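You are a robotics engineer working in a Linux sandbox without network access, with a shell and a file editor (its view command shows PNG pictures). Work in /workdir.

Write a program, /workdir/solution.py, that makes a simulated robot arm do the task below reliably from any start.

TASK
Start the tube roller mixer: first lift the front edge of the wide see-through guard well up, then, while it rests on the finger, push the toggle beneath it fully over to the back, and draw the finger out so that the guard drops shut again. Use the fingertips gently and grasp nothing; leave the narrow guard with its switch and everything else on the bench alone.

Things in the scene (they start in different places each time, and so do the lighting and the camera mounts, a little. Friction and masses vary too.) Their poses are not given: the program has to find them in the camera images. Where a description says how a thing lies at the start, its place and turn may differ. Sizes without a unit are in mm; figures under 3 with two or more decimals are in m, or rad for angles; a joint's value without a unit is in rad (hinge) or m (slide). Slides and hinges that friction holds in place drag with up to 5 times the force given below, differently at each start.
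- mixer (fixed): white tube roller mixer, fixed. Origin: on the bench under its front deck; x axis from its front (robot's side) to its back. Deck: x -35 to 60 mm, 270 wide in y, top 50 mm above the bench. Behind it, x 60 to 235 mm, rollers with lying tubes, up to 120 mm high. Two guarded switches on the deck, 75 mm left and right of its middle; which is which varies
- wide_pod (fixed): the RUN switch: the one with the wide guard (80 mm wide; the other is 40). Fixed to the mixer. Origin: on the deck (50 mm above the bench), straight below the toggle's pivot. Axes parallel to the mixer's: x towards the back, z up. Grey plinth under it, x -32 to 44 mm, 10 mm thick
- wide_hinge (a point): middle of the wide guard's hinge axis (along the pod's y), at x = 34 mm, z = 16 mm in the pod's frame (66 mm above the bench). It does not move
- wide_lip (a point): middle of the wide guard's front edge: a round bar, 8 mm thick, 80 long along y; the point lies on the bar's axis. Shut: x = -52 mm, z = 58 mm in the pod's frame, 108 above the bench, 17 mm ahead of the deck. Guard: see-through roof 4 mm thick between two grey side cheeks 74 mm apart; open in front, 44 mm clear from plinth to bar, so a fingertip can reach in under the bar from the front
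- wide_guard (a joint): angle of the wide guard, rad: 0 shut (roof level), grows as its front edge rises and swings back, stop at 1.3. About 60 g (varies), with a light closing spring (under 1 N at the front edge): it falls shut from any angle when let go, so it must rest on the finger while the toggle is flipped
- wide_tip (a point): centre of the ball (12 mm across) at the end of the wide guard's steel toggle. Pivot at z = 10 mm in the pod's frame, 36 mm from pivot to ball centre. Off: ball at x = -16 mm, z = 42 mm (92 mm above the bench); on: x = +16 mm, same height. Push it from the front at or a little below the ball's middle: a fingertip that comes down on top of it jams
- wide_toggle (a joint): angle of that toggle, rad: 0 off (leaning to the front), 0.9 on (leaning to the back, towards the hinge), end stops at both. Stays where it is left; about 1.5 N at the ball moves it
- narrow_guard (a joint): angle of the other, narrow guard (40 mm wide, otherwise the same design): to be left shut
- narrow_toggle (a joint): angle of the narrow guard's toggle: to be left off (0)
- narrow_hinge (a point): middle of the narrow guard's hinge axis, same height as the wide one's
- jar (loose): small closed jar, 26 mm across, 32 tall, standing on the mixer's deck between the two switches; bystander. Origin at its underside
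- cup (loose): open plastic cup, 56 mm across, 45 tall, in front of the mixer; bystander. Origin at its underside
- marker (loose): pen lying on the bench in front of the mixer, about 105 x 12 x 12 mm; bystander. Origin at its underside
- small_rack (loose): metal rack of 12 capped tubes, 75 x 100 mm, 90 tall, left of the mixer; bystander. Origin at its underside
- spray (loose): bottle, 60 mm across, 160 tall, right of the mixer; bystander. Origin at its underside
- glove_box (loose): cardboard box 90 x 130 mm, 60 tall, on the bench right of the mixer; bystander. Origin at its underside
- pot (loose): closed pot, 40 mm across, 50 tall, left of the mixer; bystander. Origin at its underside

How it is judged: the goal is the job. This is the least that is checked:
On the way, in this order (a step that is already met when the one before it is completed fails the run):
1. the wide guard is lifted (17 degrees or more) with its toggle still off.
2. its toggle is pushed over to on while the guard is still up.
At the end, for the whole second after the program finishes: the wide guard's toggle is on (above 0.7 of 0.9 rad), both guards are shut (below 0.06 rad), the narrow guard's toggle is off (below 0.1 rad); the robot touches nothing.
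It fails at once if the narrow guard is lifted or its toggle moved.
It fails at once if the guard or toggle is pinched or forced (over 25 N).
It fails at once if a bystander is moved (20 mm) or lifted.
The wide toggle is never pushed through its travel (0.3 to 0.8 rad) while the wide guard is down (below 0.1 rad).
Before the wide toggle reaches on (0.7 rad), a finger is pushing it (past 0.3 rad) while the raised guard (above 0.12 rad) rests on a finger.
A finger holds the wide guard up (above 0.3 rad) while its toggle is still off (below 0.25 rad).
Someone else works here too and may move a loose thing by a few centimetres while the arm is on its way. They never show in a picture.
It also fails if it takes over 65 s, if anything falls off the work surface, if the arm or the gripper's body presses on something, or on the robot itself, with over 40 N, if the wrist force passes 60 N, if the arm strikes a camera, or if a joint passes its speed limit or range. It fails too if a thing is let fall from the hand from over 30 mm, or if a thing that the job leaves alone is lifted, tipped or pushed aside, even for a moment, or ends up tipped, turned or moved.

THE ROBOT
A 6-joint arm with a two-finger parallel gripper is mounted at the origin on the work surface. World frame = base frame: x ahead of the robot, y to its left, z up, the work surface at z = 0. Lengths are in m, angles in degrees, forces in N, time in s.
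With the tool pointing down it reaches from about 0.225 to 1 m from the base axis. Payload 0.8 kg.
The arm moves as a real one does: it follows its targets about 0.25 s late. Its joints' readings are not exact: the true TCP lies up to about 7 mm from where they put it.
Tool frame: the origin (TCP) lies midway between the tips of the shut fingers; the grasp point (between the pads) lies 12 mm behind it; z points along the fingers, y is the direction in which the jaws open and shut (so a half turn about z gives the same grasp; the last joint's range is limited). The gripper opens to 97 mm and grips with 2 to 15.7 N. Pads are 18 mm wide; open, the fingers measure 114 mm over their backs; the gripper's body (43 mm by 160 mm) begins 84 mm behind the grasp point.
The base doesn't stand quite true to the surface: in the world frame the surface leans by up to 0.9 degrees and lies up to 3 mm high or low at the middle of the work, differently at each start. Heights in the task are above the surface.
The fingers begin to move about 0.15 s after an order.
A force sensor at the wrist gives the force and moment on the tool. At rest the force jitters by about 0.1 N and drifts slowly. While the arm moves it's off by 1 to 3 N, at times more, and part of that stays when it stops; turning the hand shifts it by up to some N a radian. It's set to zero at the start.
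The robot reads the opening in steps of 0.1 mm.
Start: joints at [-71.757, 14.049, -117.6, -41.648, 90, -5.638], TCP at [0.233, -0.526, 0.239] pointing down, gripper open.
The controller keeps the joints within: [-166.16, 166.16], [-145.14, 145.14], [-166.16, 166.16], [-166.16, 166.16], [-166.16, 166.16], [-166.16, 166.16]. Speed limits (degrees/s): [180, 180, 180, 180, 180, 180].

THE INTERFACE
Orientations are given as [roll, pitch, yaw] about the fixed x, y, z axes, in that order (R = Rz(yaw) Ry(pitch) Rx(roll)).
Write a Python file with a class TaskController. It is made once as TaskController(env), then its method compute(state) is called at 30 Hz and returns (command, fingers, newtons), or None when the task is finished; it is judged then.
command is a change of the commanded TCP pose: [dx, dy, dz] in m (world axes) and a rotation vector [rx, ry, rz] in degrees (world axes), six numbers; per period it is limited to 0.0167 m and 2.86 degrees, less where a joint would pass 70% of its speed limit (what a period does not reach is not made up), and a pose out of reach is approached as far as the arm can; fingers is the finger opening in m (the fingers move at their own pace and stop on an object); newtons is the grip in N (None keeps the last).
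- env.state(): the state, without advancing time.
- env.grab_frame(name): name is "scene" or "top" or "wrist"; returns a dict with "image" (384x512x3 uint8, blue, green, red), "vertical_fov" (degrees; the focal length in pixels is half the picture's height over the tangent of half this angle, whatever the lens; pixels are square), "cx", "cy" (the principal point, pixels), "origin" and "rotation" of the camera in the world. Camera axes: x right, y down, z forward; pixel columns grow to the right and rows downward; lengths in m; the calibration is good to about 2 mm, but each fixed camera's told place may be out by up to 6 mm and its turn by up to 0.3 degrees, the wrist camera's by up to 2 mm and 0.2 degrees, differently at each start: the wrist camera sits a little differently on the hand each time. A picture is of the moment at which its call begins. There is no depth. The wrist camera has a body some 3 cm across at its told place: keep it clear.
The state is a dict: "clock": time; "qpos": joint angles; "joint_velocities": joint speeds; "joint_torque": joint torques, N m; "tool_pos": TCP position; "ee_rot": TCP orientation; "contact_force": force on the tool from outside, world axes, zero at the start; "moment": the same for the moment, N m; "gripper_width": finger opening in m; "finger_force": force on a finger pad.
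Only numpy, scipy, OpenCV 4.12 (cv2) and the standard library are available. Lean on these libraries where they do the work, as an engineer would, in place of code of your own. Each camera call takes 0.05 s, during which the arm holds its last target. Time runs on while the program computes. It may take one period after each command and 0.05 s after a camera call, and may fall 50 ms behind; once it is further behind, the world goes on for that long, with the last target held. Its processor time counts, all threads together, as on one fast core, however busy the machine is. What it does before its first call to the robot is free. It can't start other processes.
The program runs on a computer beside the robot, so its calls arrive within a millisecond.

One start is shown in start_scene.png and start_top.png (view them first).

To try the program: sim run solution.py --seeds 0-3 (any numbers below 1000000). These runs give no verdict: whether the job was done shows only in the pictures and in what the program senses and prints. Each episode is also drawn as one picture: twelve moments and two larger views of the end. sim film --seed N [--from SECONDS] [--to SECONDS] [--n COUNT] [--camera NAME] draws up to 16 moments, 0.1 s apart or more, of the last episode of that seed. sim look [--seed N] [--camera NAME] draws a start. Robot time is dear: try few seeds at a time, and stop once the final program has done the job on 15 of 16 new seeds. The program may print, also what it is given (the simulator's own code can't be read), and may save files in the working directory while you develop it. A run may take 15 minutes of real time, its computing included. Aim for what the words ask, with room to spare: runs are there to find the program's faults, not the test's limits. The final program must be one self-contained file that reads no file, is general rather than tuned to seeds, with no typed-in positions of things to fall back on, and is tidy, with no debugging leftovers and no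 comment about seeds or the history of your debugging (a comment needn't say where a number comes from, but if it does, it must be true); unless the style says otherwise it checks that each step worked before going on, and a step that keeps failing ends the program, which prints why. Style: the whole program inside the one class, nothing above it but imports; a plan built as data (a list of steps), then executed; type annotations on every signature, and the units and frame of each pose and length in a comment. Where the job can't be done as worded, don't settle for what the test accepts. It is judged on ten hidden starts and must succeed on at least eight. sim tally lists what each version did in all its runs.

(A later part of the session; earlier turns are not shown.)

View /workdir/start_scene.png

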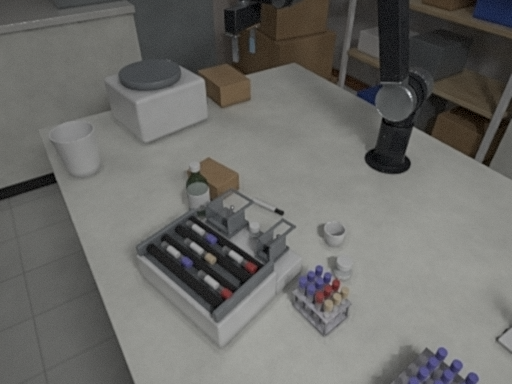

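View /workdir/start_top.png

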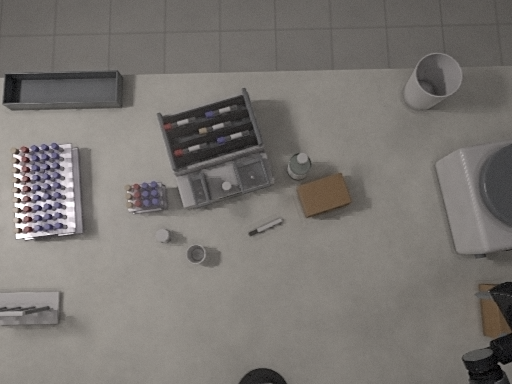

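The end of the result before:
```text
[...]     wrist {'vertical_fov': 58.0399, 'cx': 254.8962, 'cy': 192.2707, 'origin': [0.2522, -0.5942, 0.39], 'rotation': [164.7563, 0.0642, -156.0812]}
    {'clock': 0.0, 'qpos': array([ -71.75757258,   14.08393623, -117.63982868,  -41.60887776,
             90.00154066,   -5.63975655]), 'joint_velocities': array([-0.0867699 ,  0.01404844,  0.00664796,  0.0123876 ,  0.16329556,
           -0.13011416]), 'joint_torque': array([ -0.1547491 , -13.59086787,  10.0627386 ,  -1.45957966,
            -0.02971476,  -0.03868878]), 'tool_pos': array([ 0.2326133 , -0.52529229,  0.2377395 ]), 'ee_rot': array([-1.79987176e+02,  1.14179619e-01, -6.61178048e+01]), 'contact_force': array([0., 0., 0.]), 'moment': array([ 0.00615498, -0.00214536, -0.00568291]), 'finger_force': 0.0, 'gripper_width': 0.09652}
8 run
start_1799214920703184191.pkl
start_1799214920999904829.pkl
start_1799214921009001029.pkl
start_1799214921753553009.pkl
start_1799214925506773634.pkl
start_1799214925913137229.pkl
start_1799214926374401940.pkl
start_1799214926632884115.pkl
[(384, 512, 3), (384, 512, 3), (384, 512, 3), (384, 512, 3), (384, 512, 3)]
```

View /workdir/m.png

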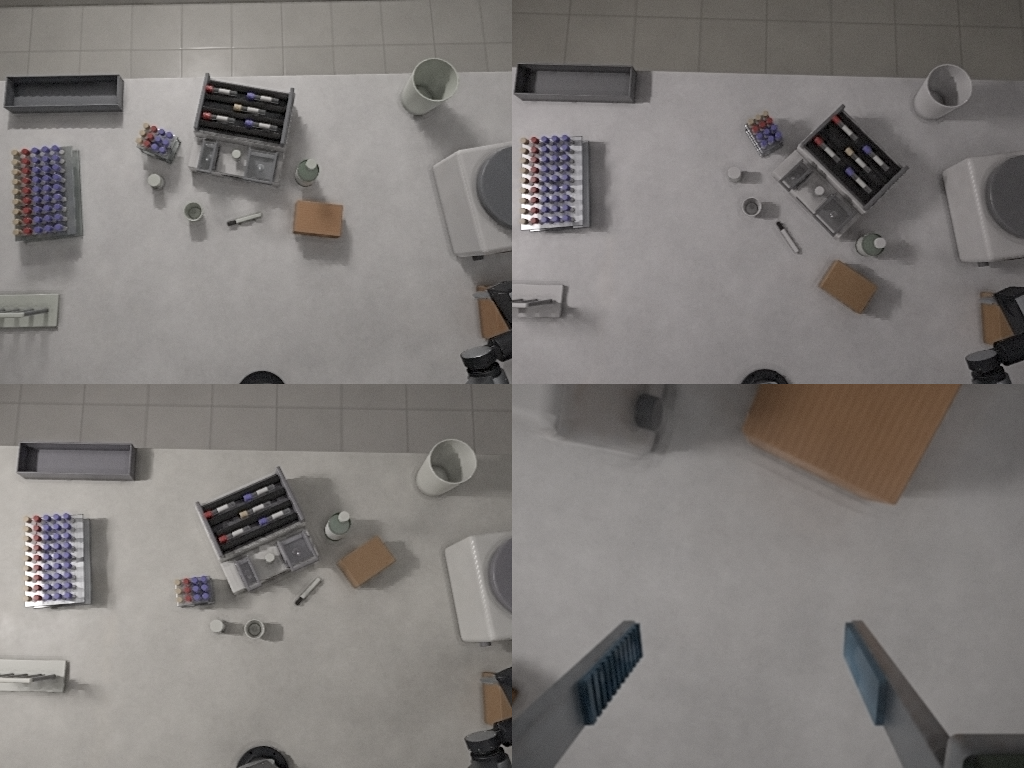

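```bash
cd /workdir; cat > v.py <<'E'
import pickle,glob,cv2,numpy as np
fs=sorted(glob.glob('data/start*'))
D=[pickle.load(open(f,'rb')) for f in fs]
t=[cv2.resize(d['top']['image'][50:250,140:410],None,fx=1.8,fy=1.8,interpolation=cv2.INTER_CUBIC) for d in D]
cv2.imwrite('m.png',np.vstack([np.hstack(t[:4]),np.hstack(t[4:])]))
t=[cv2.resize(d['scene']['image'][140:350,60:370],None,fx=1.6,fy=1.6,interpolation=cv2.INTER_CUBIC) for d in D]
cv2.imwrite('m2.png',np.vstack([np.hstack(t[:4]),np.hstack(t[4:])]))
from scipy.spatial.transform import Rotation as R
d=D[0];s=d['state']
Rt=R.from_euler('xyz',s['ee_rot'],degrees=True);Rc=R.from_euler('xyz',d['wrist']['rotation'],degrees=True)
print(Rt.inv().apply(np.array(d['wrist']['origin'])-s['tool_pos']),(Rt.inv()*Rc).as_matrix())
print(d['wrist'].keys())
E
python v.py
```

View /workdir/m.png

View /workdir/m2.png

```text
[ 0.07066154  0.00994496 -0.15238796] [[ 6.66336773e-04 -9.65345009e-01 -2.60976185e-01]
 [ 9.99999374e-01  8.77843665e-04 -6.93878042e-04]
 [ 8.98927996e-04 -2.60975560e-01  9.65344990e-01]]
dict_keys(['image', 'vertical_fov', 'cx', 'cy', 'origin', 'rotation'])
```

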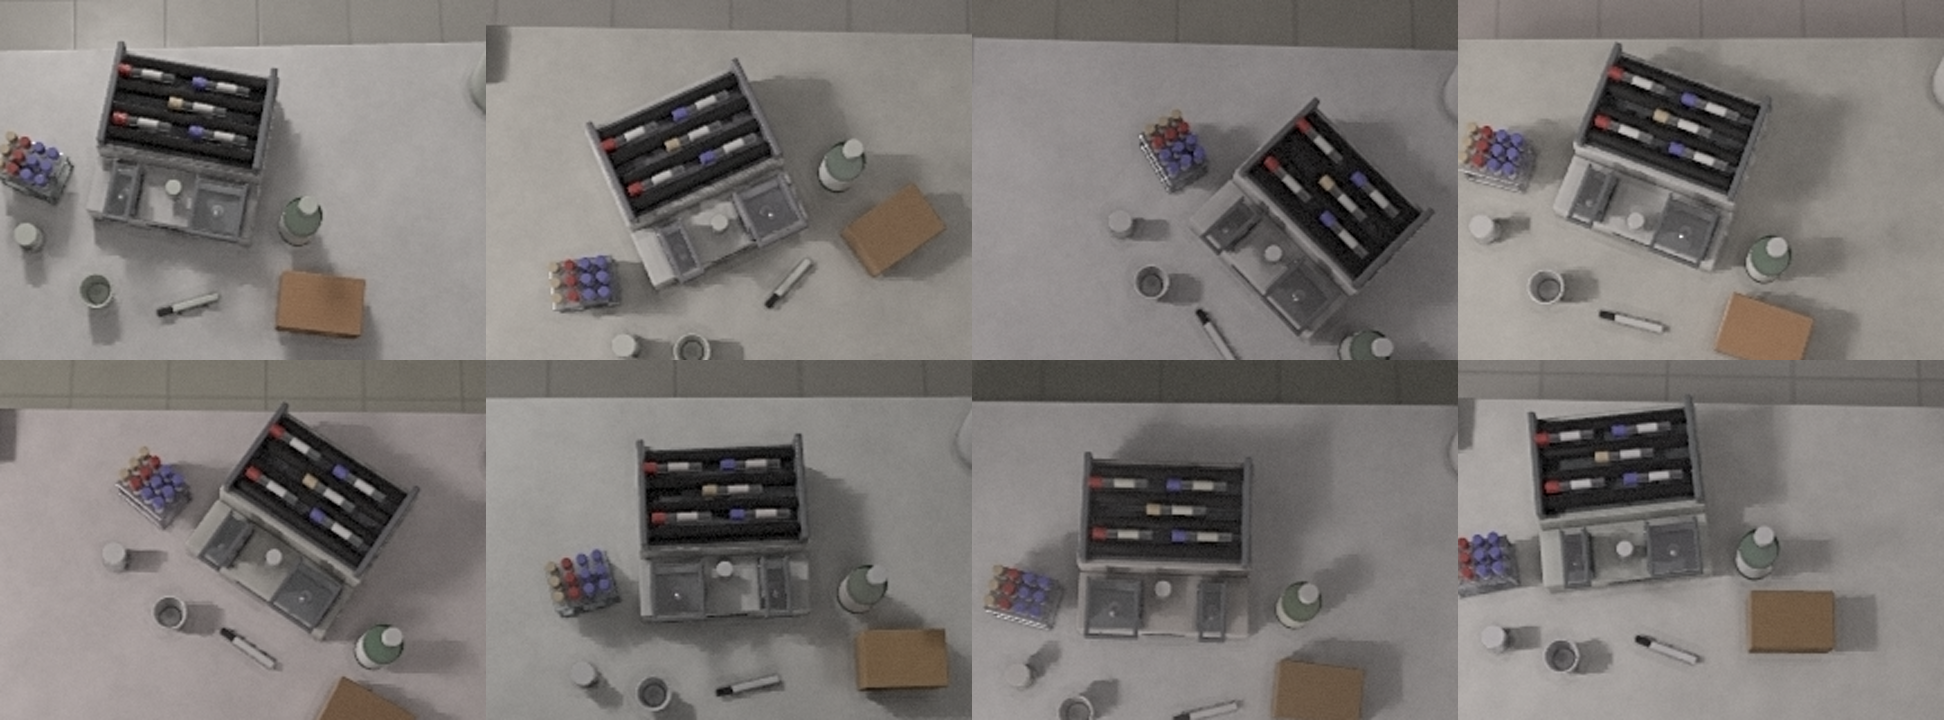

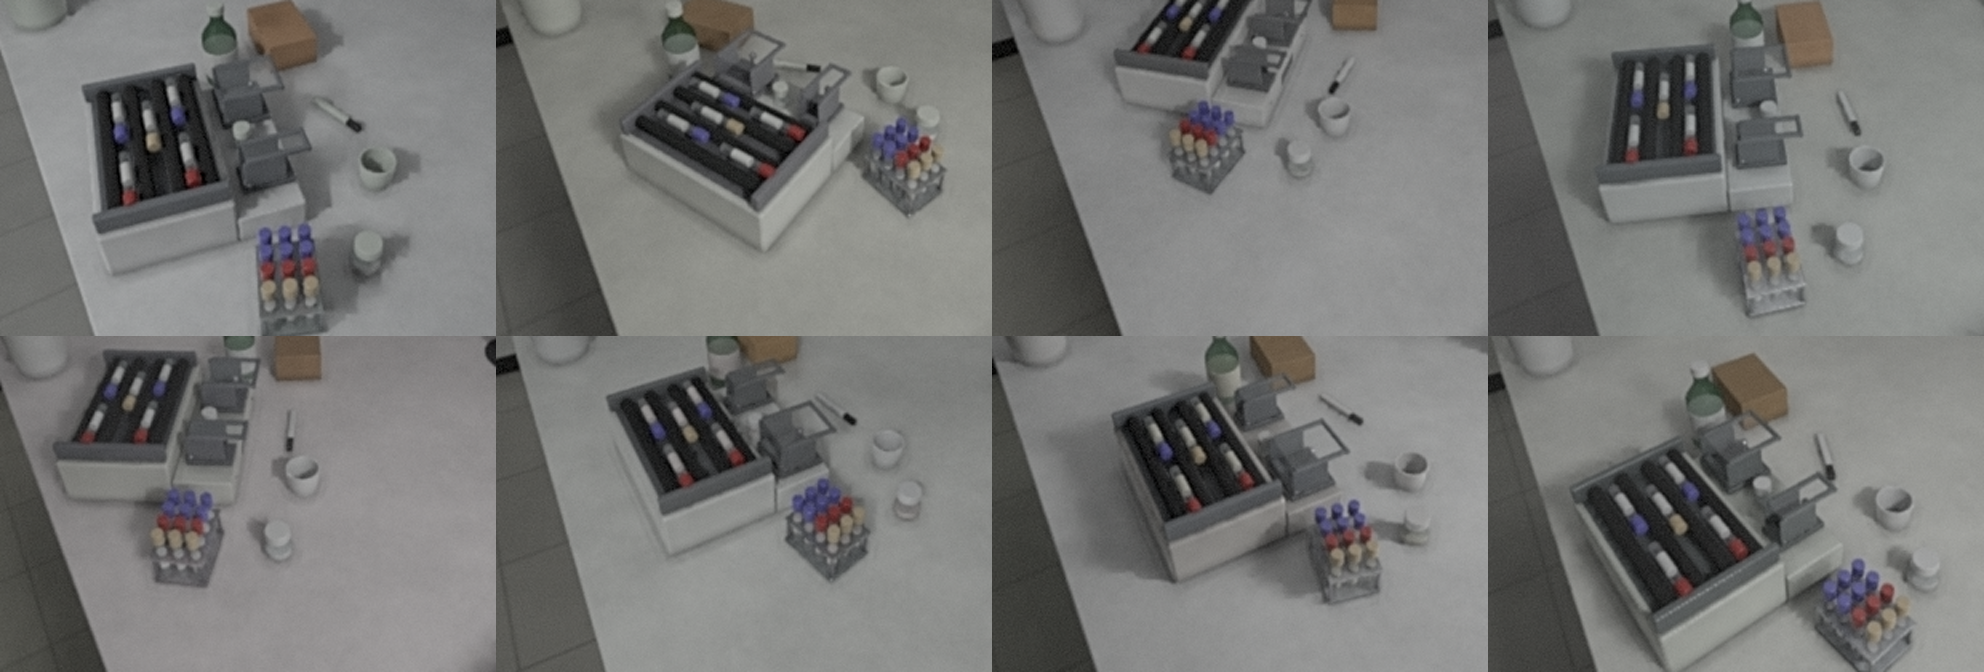

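```bash
cd /workdir; cat > lib.py <<'E'
import pickle,glob,cv2,numpy as np
from scipy.spatial.transform import Rotation as R
def proj(f,P):
    Rc=R.from_euler('xyz',f['rotation'],degrees=True).as_matrix()
    c=(np.asarray(P)-f['origin'])@Rc
    fl=192/np.tan(np.radians(f['vertical_fov'])/2)
    return c[...,:2]/c[...,2:]*fl+[f['cx'],f['cy']]
def ortho(f,xs,ys,z,T=None):
    X,Y=np.meshgrid(xs,ys,indexing='ij');P=np.stack([X,Y,np.full_like(X,z)],-1)
    if T is not None: P=P@T[0].T+T[1]
    uv=proj(f,P).astype(np.float32)
    return cv2.remap(f['image'],uv,None,cv2.INTER_CUBIC,borderMode=cv2.BORDER_CONSTANT,borderValue=(128,128,128))
def coarse(f):
    xs=np.arange(.25,1.0,.002);ys=np.arange(-.45,.45,.002)
    o=ortho(f,xs,ys,.1);g=cv2.cvtColor(o,cv2.COLOR_BGR2GRAY)
    m=(g<0.33*np.median(g)).astype(np.uint8)
    m=cv2.morphologyEx(m,cv2.MORPH_OPEN,np.ones((3,3),np.uint8))
    m=cv2.morphologyEx(m,cv2.MORPH_CLOSE,np.ones((7,7),np.uint8))
    cs,_=cv2.findContours(m,cv2.RETR_EXTERNAL,cv2.CHAIN_APPROX_NONE)
    c=max(cs,key=cv2.contourArea)[:,0]
    pts=np.stack([xs[c[:,1]],ys[c[:,0]]],1).astype(np.float32)
    (cx,cy),(w,h),a=cv2.minAreaRect(pts*1000)
    if w>h: a+=90;w,h=h,w
    a=(a+90)%180-90
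    return np.array([cx,cy])/1000,np.radians(a),w,h,m
E
cat > v.py <<'E'
from lib import *
D=[pickle.load(open(f,'rb')) for f in sorted(glob.glob('data/start*'))]
t=[]
for d in D:
    c,a,w,h,m=coarse(d['top']);print(c,np.degrees(a),w,h)
    T=(R.from_euler('z',a).as_matrix(),np.r_[c,0])
    t.append(ortho(d['top'],np.arange(.12,-.33,-.001),np.arange(.24,-.24,-.001),.1,T))
cv2.imwrite('m.png',np.vstack([np.hstack(t[:4]),np.hstack(t[4:])]))
E
python v.py
```

View /workdir/m.png

```text
[0.78662085 0.04544825] -11.888656616210938 147.5034942626953 234.85194396972656
[0.71248541 0.0443103 ] 25.676815032958984 147.70140075683594 234.3256072998047
[ 0.66500006 -0.23300003] -45.0 147.07821655273438 234.7594451904297
[ 0.76524664 -0.00965143] -21.250503540039062 149.94920349121094 237.45408630371094
[ 0.76034265 -0.14949721] -34.267337799072266 149.84527587890625 236.02902221679688
[ 0.73557849 -0.04324544] 1.2873289585113525 149.98460388183594 235.13165283203125
[0.72578003 0.02344207] -1.1934967041015625 143.13560485839844 233.7409210205078
[0.79986993 0.11258816] 7.495858669281007 159.3632354736328 237.0619354248047
```

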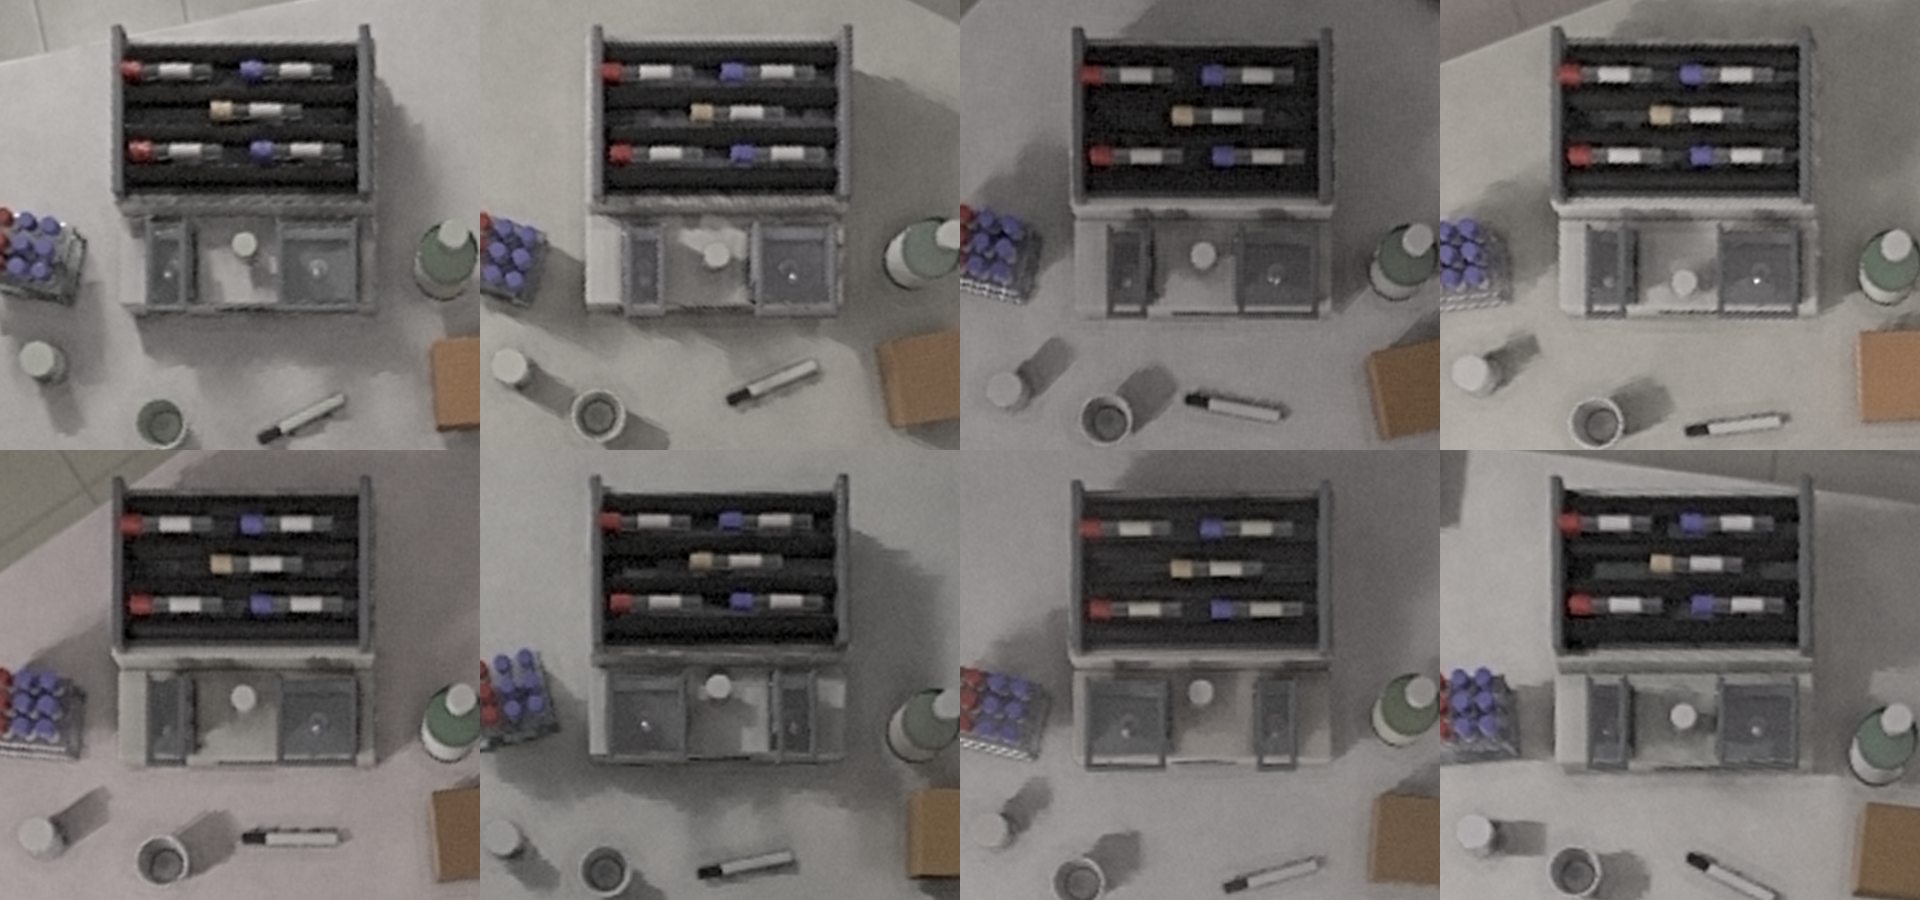

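```bash
cd /workdir; (cat lib.py; cat <<'E'
import time
class TaskController:
    def __init__(self, env):
        self.env=env; self.g=self.run(); self.s=None; self.p=None; self.open=0.0; self.log=[]
    def compute(self,s):
        self.s=s
        if self.p is None:
            self.p=np.array(s['tool_pos']); self.r=R.from_euler('xyz',s['ee_rot'],degrees=True)
        c=next(self.g,None)
        self.log.append((s,self.p.copy(),self.r.as_rotvec()))
        return None if c is None else (c,self.open,5.0)
    def move(self,p,r,v=.25,w=50):
        p0,r0=self.p,self.r; rv=(r*r0.inv()).as_rotvec()
        n=int(30*max(.3,1.5*np.linalg.norm(p-p0)/v,1.5*np.degrees(np.linalg.norm(rv))/w))
        for i in range(1,n+1):
            u=i/n;u=u*u*(3-2*u)
            q=p0+u*(p-p0);rr=R.from_rotvec(u*rv)*r0
            c=np.r_[q-self.p,(rr*self.r.inv()).as_rotvec(degrees=True)]
            self.p,self.r=q,rr
            yield c
    def wait(self,t):
        for i in range(int(t*30)): yield np.zeros(6)
    def run(self):
        top=self.env.grab_frame('top')
        c,a,*_=coarse(top)
        Rm=R.from_euler('z',a); o=np.r_[c,0.05]+Rm.apply([-.145,0,0])
        def pose(x,y,z,phi): return o+Rm.apply([x,y,z]), Rm*R.from_euler('y',phi-90,degrees=True)*R.from_euler('x',180,degrees=True)
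        yield from self.move(self.p+[0,0,.08],self.r)
        yield from self.move(*pose(-.09,0,.22,70),v=.35)
        V=[]
        for q in [(-.09,0,.16,70),(-.09,0,.12,40),(-.10,-.075,.07,55),(-.08,-.075,.09,80),(-.08,.075,.09,80),(-.10,.075,.07,55),(-.075,.075,.04,55)]:
            yield from self.move(*pose(*q)); yield from self.wait(.7)
            V.append(dict(q=q,s=self.s,wrist=self.env.grab_frame('wrist'),scene=self.env.grab_frame('scene'),top=self.env.grab_frame('top')))
            print(q,np.round(self.s['tool_pos']-self.p,4),np.round(self.s['qpos']),np.round(self.s['contact_force'],2),self.s['gripper_width'])
        pickle.dump(dict(top=top,V=V,o=o,a=a,log=self.log),open(f'data/views_{o[0]:.3f}_{o[1]:.3f}.pkl','wb'))
E
) > probe1.py; sim run probe1.py --seeds 0-2
cat > v.py <<'E'
from lib import *
fs=sorted(glob.glob('data/views*'));print(fs)
d=pickle.load(open(fs[0],'rb'))
t=[v['wrist']['image'] for v in d['V']]+[d['V'][-1]['scene']['image']]
cv2.imwrite('m.png',np.vstack([np.hstack(t[:4]),np.hstack(t[4:])]))
E
python v.py
```

View /workdir/m.png

```text
seed 0: ran (15.07 s)
  peaks (forces smoothed over 0.04 s; joint_speed as a share of its limit): {'wrist_N': 0.88, 'joint_speed': 0.53}
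  printed:
    (-0.09, 0, 0.16, 70) [ 0.0006 -0.0004  0.0016] [   5.   16. -133.  -78.   81.   25.] [-0.84  0.01 -0.57] 0.000508
    (-0.09, 0, 0.12, 40) [ 0.0002 -0.0005  0.0011] [  11.   42. -141. -138.   66.   22.] [-0.45 -0.18 -0.73] 0.000508
    (-0.1, -0.075, 0.07, 55) [ 0.0002 -0.0001  0.0007] [  -0.   40. -146. -130.   78.   17.] [-0.42 -0.16 -0.62] 0.000508
    (-0.08, -0.075, 0.09, 80) [-0.0006 -0.0004  0.0001] [  -5.   22. -135.  -77.   87.   16.] [-1.04 -0.21 -0.19] 0.000508
    (-0.08, 0.075, 0.09, 80) [ 0.0001 -0.0008  0.0008] [  10.   27. -124.  -69.   85.   31.] [-1.08 -0.15  0.22] 0.000508
    (-0.1, 0.075, 0.07, 55) [ 0.0008 -0.0004  0.0013] [  16.   39. -134. -112.   69.   32.] [-0.81  0.14 -0.46] 0.000508
    (-0.075, 0.075, 0.04, 55) [ 0.0001 -0.0004  0.0011] [  15.   44. -131. -115.   70.   31.] [-0.89 -0.04 -0.53] 0.000508
seed 1: ran (15.18 s, 0.05 s of it while the program computed)
  peaks (forces smoothed over 0.04 s; joint_speed as a share of its limit): {'wrist_N': 0.88, 'joint_speed': 0.55}
  printed:
    (-0.09, 0, 0.16, 70) [ 0.0006 -0.0004  0.0017] [   6.   17. -132.  -79.   84.   17.] [0.27 0.92 0.33] 0.000508
    (-0.09, 0, 0.12, 40) [ 0.0003 -0.0005  0.0012] [  10.   43. -140. -141.   74.   14.] [-0.62  1.11  0.46] 0.000508
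    (-0.1, -0.075, 0.07, 55) [ 0.0002 -0.0001  0.0007] [  -1.   41. -144. -129.   84.    9.] [-0.12  0.9   0.38] 0.000508
    (-0.08, -0.075, 0.09, 80) [-0.0006 -0.0004  0.0001] [  -3.   24. -132.  -75.   89.    8.] [0.3  0.99 0.33] 0.000508
    (-0.08, 0.075, 0.09, 80) [ 0.0001 -0.0008  0.0008] [  12.   27. -124.  -70.   86.   23.] [0.44 0.94 0.32] 0.000508
    (-0.1, 0.075, 0.07, 55) [ 0.0008 -0.0004  0.0013] [  17.   40. -134. -116.   74.   24.] [-0.21  0.88  0.52] 0.000508
    (-0.075, 0.075, 0.04, 55) [ 0.     -0.0005  0.0011] [  16.   45. -131. -118.   75.   23.] [0.04 0.99 0.3 ] 0.000508
seed 2: ran (14.49 s, 0.06 s of it while the program computed)
  peaks (forces smoothed over 0.04 s; joint_speed as a share of its limit): {'wrist_N': 0.9, 'joint_speed': 0.55}
  printed:
    (-0.09, 0, 0.16, 70) [ 0.0005 -0.0005  0.0017] [  -9.   12. -138.  -77.   78.   35.] [-0.15  0.1   0.38] 0.000508
    (-0.09, 0, 0.12, 40) [ 0.0002 -0.0005  0.0012] [  -1.   41. -146. -137.   58.   32.] [-0.1   0.17  0.2 ] 0.000508
    (-0.1, -0.075, 0.07, 55) [ 0.0004 -0.0002  0.001 ] [ -13.   41. -153. -135.   72.   27.] [ 0.13  0.16 -0.02] 0.000508
    (-0.08, -0.075, 0.09, 80) [-0.0007 -0.0001 -0.0004] [ -21.   19. -142.  -80.   86.   24.] [0.03 0.25 0.22] 0.000508
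    (-0.08, 0.075, 0.09, 80) [-0.     -0.0007  0.0009] [  -6.   24. -129.  -71.   84.   39.] [ 0.05 -0.23 -0.14] 0.000508
    (-0.1, 0.075, 0.07, 55) [ 0.0007 -0.0006  0.0012] [   3.   37. -138. -110.   65.   42.] [ 0.24 -0.09  0.37] 0.000508
    (-0.075, 0.075, 0.04, 55) [ 0.     -0.0004  0.0011] [   1.   42. -135. -114.   66.   40.] [-0.14 -0.01 -0.08] 0.000508
seed 0 drawn, picture: /workdir/pics/film_11_0.png
seed 1 drawn, picture: /workdir/pics/film_11_1.png
seed 2 drawn, picture: /workdir/pics/film_11_2.png
3 run
['data/views_0.563_-0.130.pkl', 'data/views_0.630_0.043.pkl', 'data/views_0.644_0.075.pkl']
```

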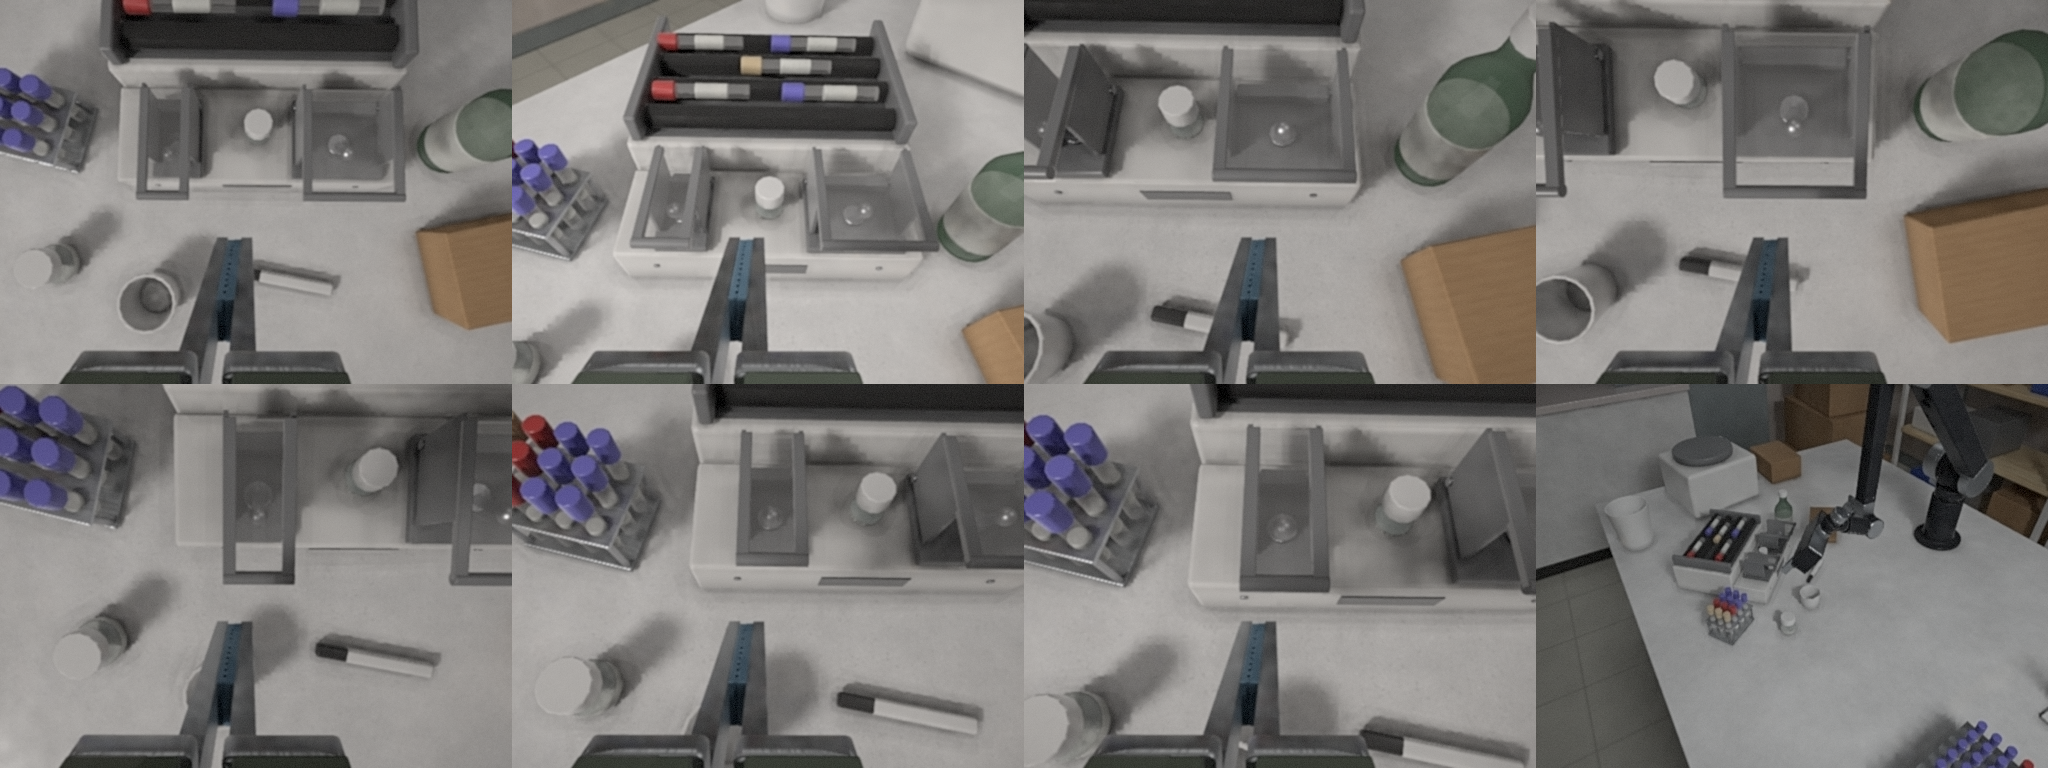

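```bash
cd /workdir; cat > v.py <<'E'
from lib import *
fs=sorted(glob.glob('data/views*'))
t=[]
for f in fs:
    d=pickle.load(open(f,'rb'))
    t.append(np.hstack([cv2.resize(d['V'][i]['wrist']['image'][10:290,150:380],None,fx=2.4,fy=2.4,interpolation=cv2.INTER_CUBIC) for i in (3,2)]))
cv2.imwrite('m.png',np.vstack([np.hstack([t[0],t[1][:,:552]]),np.hstack([t[2],t[1][:,552:]])]))
d=pickle.load(open(fs[0],'rb'))
a=cv2.resize(d['V'][-1]['scene']['image'][100:230,200:370],None,fx=5,fy=5,interpolation=cv2.INTER_CUBIC)
b=cv2.resize(d['V'][4]['wrist']['image'][0:200,342:512],None,fx=3.25,fy=3.25,interpolation=cv2.INTER_CUBIC)
c=cv2.resize(d['V'][2]['wrist']['image'][20:220,0:140],None,fx=3.25,fy=3.25,interpolation=cv2.INTER_CUBIC)
cv2.imwrite('m2.png',cv2.convertScaleAbs(np.hstack([a,b,c]),alpha=1.5))
E
python v.py
```

View /workdir/m.png

View /workdir/m2.png

View /workdir/pics/film_11_2.png

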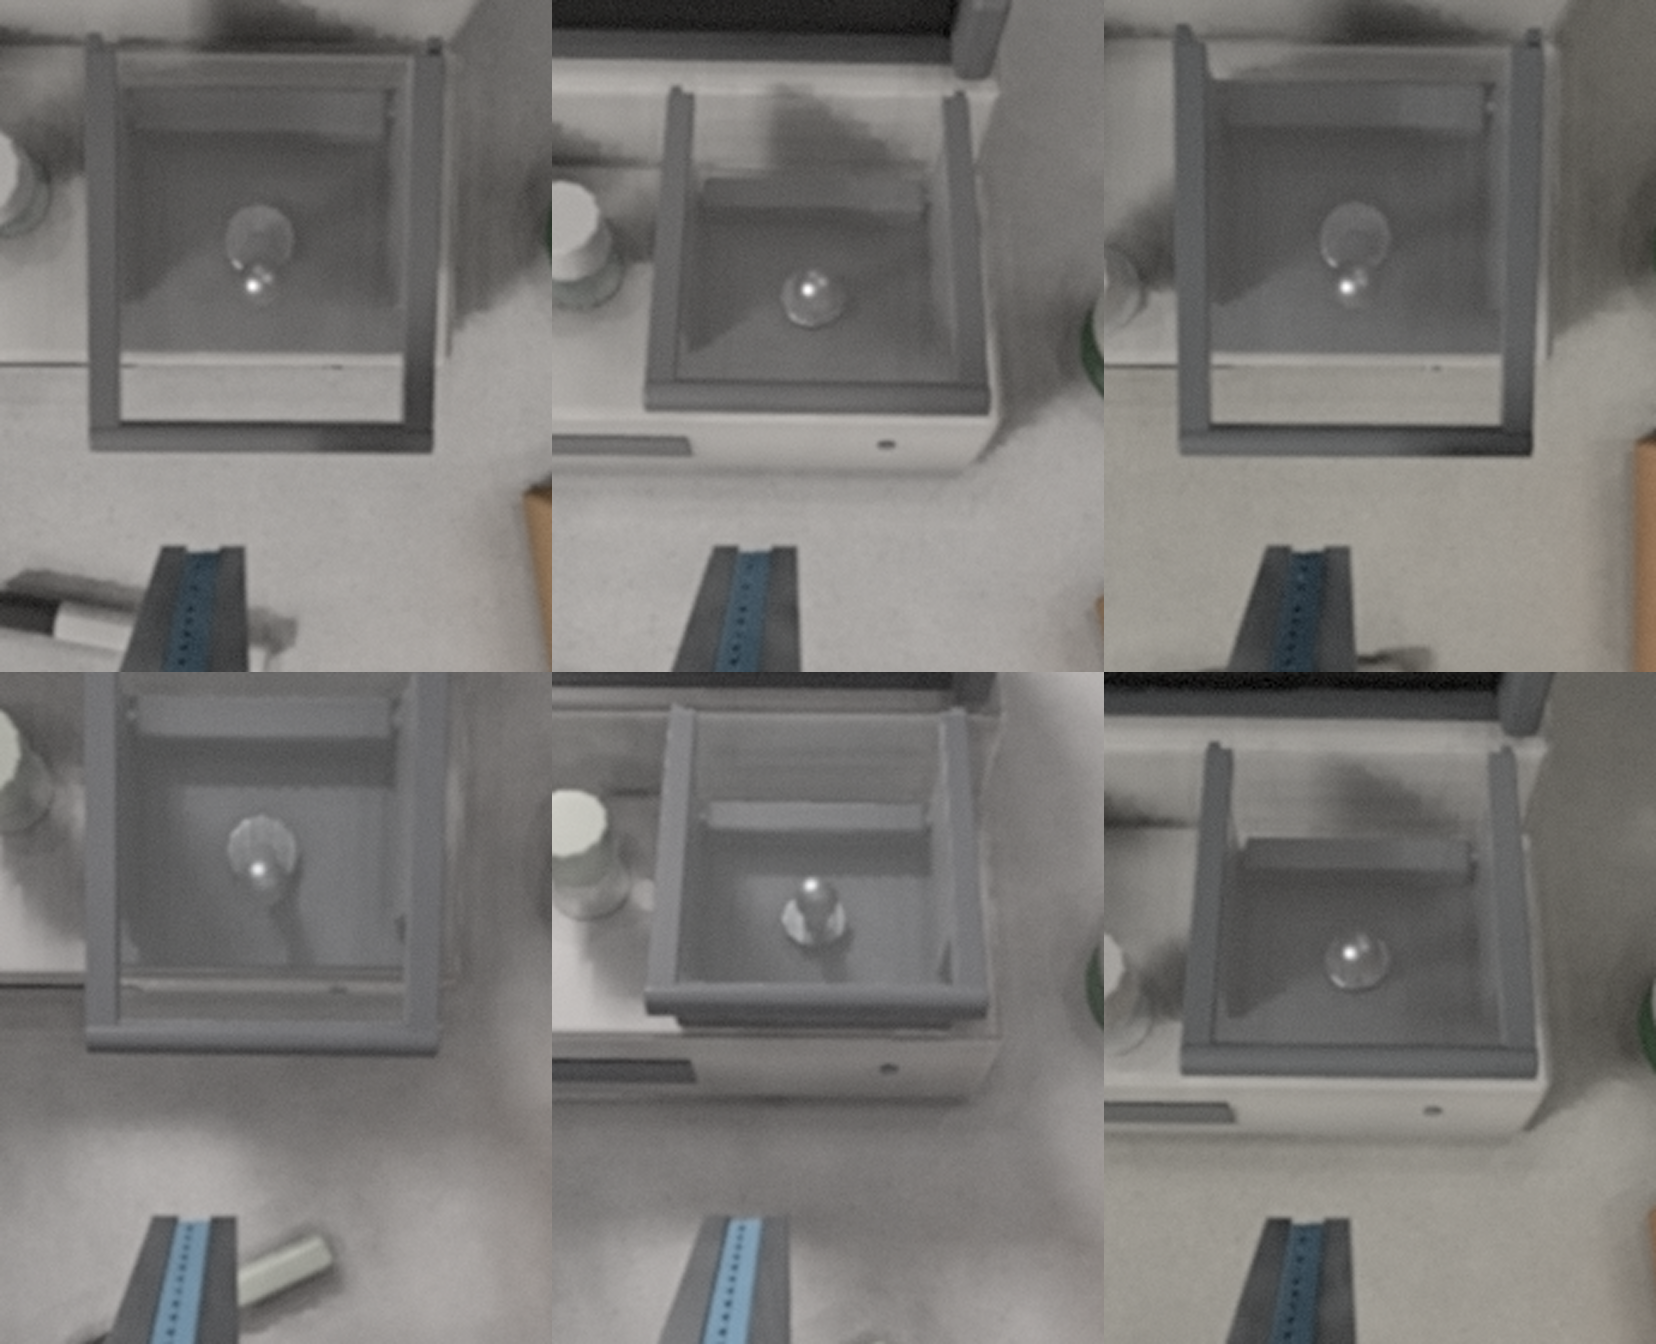

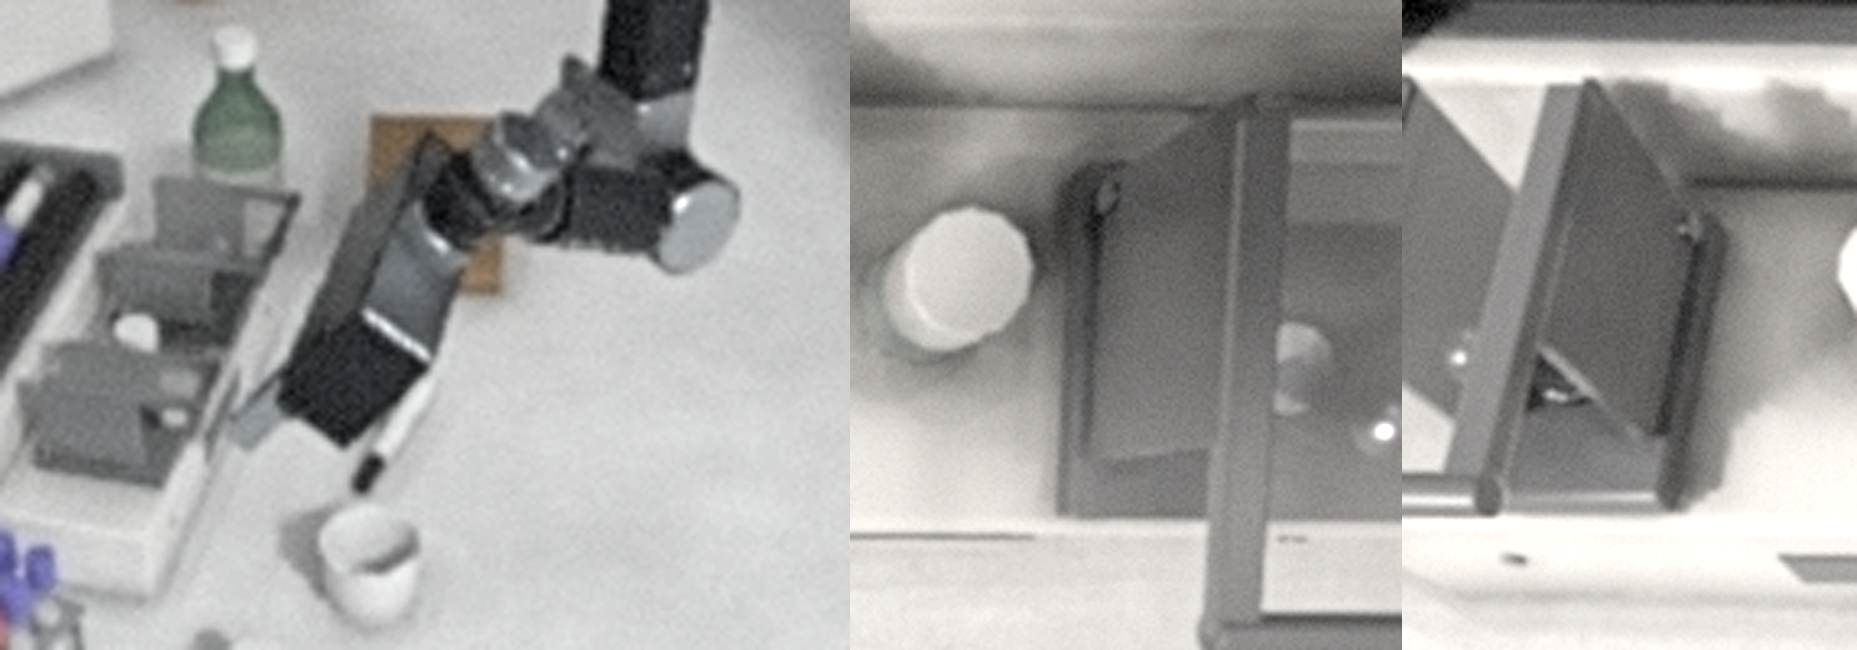

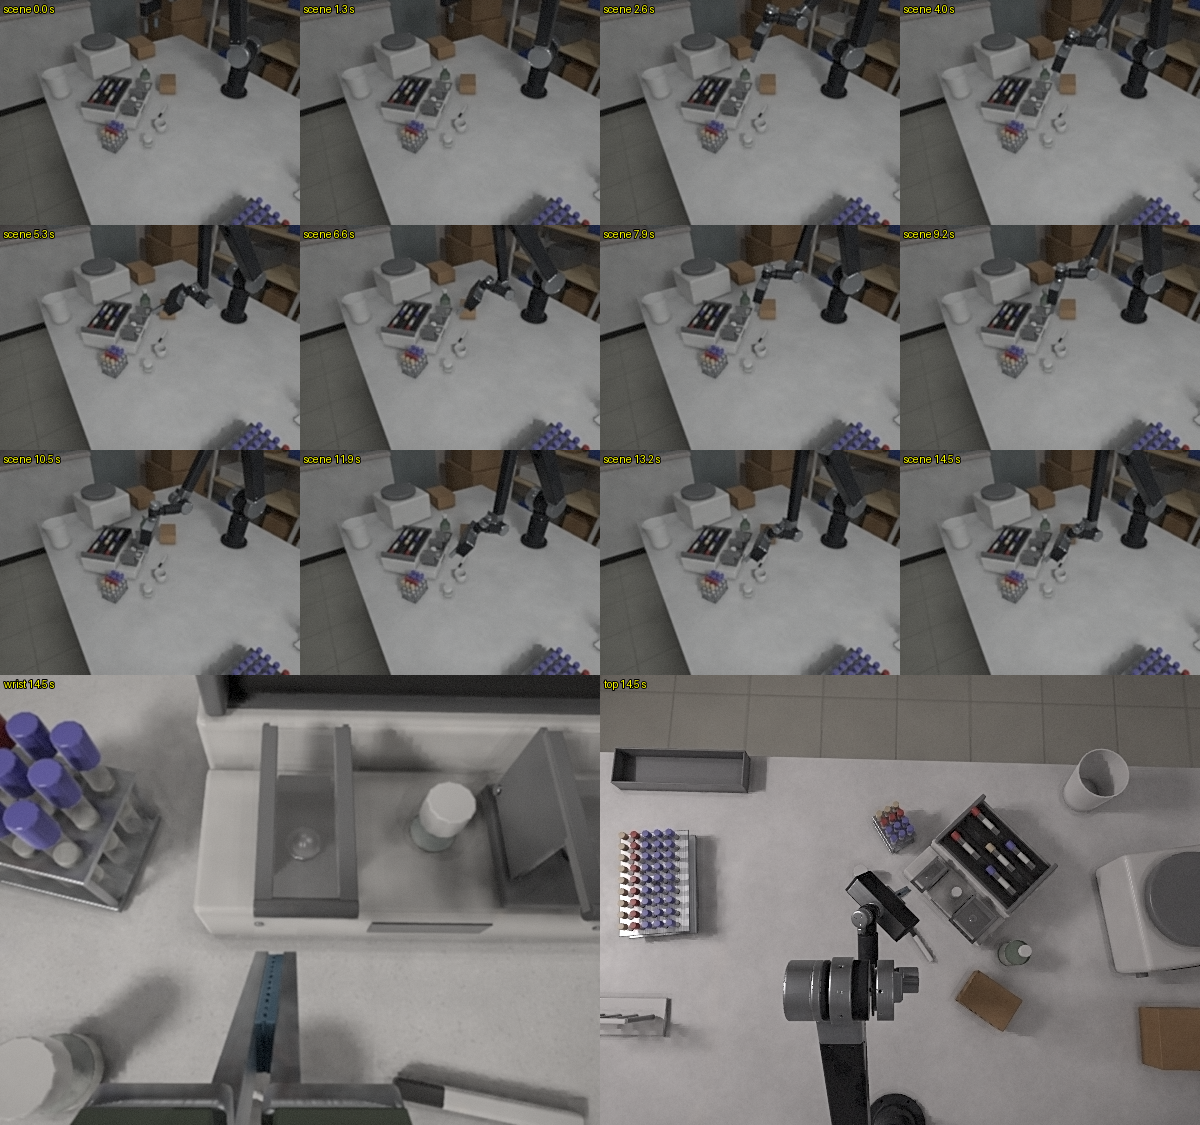

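```bash
cd /workdir; python - <<'E'
s=open('probe1.py').read()
i=s.index('    def run(self)')
s=s[:i]+'''    def run(self):
        f=self.env.grab_frame('scene')
        Rc=R.from_euler('xyz',f['rotation'],degrees=True).as_matrix()
        p=np.array(f['origin'])+Rc@[0,.0,.36]
        yield from self.move(self.p+[0,0,.15],self.r)
        yield from self.move(np.array([.55,0,.45]),R.from_euler('xyz',[180,0,0],degrees=True))
        # tool y along the view axis, tool z down the picture
        r=R.from_matrix(np.c_[np.cross(Rc[:,2],Rc[:,1]),Rc[:,2],Rc[:,1]])
        r2=R.from_matrix(np.c_[np.cross(-Rc[:,2],Rc[:,1]),-Rc[:,2],Rc[:,1]])
        if abs(r2.as_euler('xyz')[2])<abs(r.as_euler('xyz')[2]): r=r2
        p=p+Rc[:,1]*.07
        V=[]
        for rr in (r,r*R.from_euler('z',-90*np.sign(-r.as_euler('xyz')[2]),degrees=True)):
            yield from self.move(p,rr); yield from self.wait(.8)
            V.append(dict(s=self.s,scene=self.env.grab_frame('scene'),wrist=self.env.grab_frame('wrist')))
            print(self.s['qpos'],self.s['tool_pos']-p)
        pickle.dump(V,open('data/profile.pkl','wb'))
'''
open('probe2.py','w').write(s)
E
sim run probe2.py --seeds 1
cat > v.py <<'E'
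from lib import *
V=pickle.load(open('data/profile.pkl','rb'));t=[]
for k,v in enumerate(V):
    s=v['s'];Rt=R.from_euler('xyz',s['ee_rot'],degrees=True).as_matrix()
    M=Rt[:,[2,0,1]] if k==0 else Rt[:,[2,1,0]]
    o=ortho(v['scene'],np.arange(-.2,.02,.00025),np.arange(-.1,.1,.00025),0,(M,s['tool_pos']))
    o=cv2.convertScaleAbs(o,alpha=1.6)
    for z in range(-200,20,20):
        cv2.line(o,(0,(z+200)*4),(800,(z+200)*4),(0,200,0),1);cv2.putText(o,str(z),(0,(z+200)*4),0,.5,(0,0,255))
    for x in range(-100,100,20): cv2.line(o,((x+100)*4,0),((x+100)*4,880),(0,200,0),1)
    t.append(o)
cv2.imwrite('m.png',np.hstack(t))
E
python v.py
```

View /workdir/m.png

```text
seed 1: ran (13.58 s)
  peaks (forces smoothed over 0.04 s; joint_speed as a share of its limit): {'wrist_N': 0.67, 'joint_speed': 0.28}
  printed:
    [ 21.08252313  36.7818801  -71.82538153 -52.51167256 114.67684805
      59.40072078] [ 0.00014673 -0.00054375  0.00086098]
    [ 21.08146946  36.79061184 -71.8204456  -52.61452106 114.85843899
     -30.60310908] [-3.80156114e-05  1.81911959e-05  1.41973051e-03]
seed 1 drawn, picture: /workdir/pics/film_12_1.png
1 run
```

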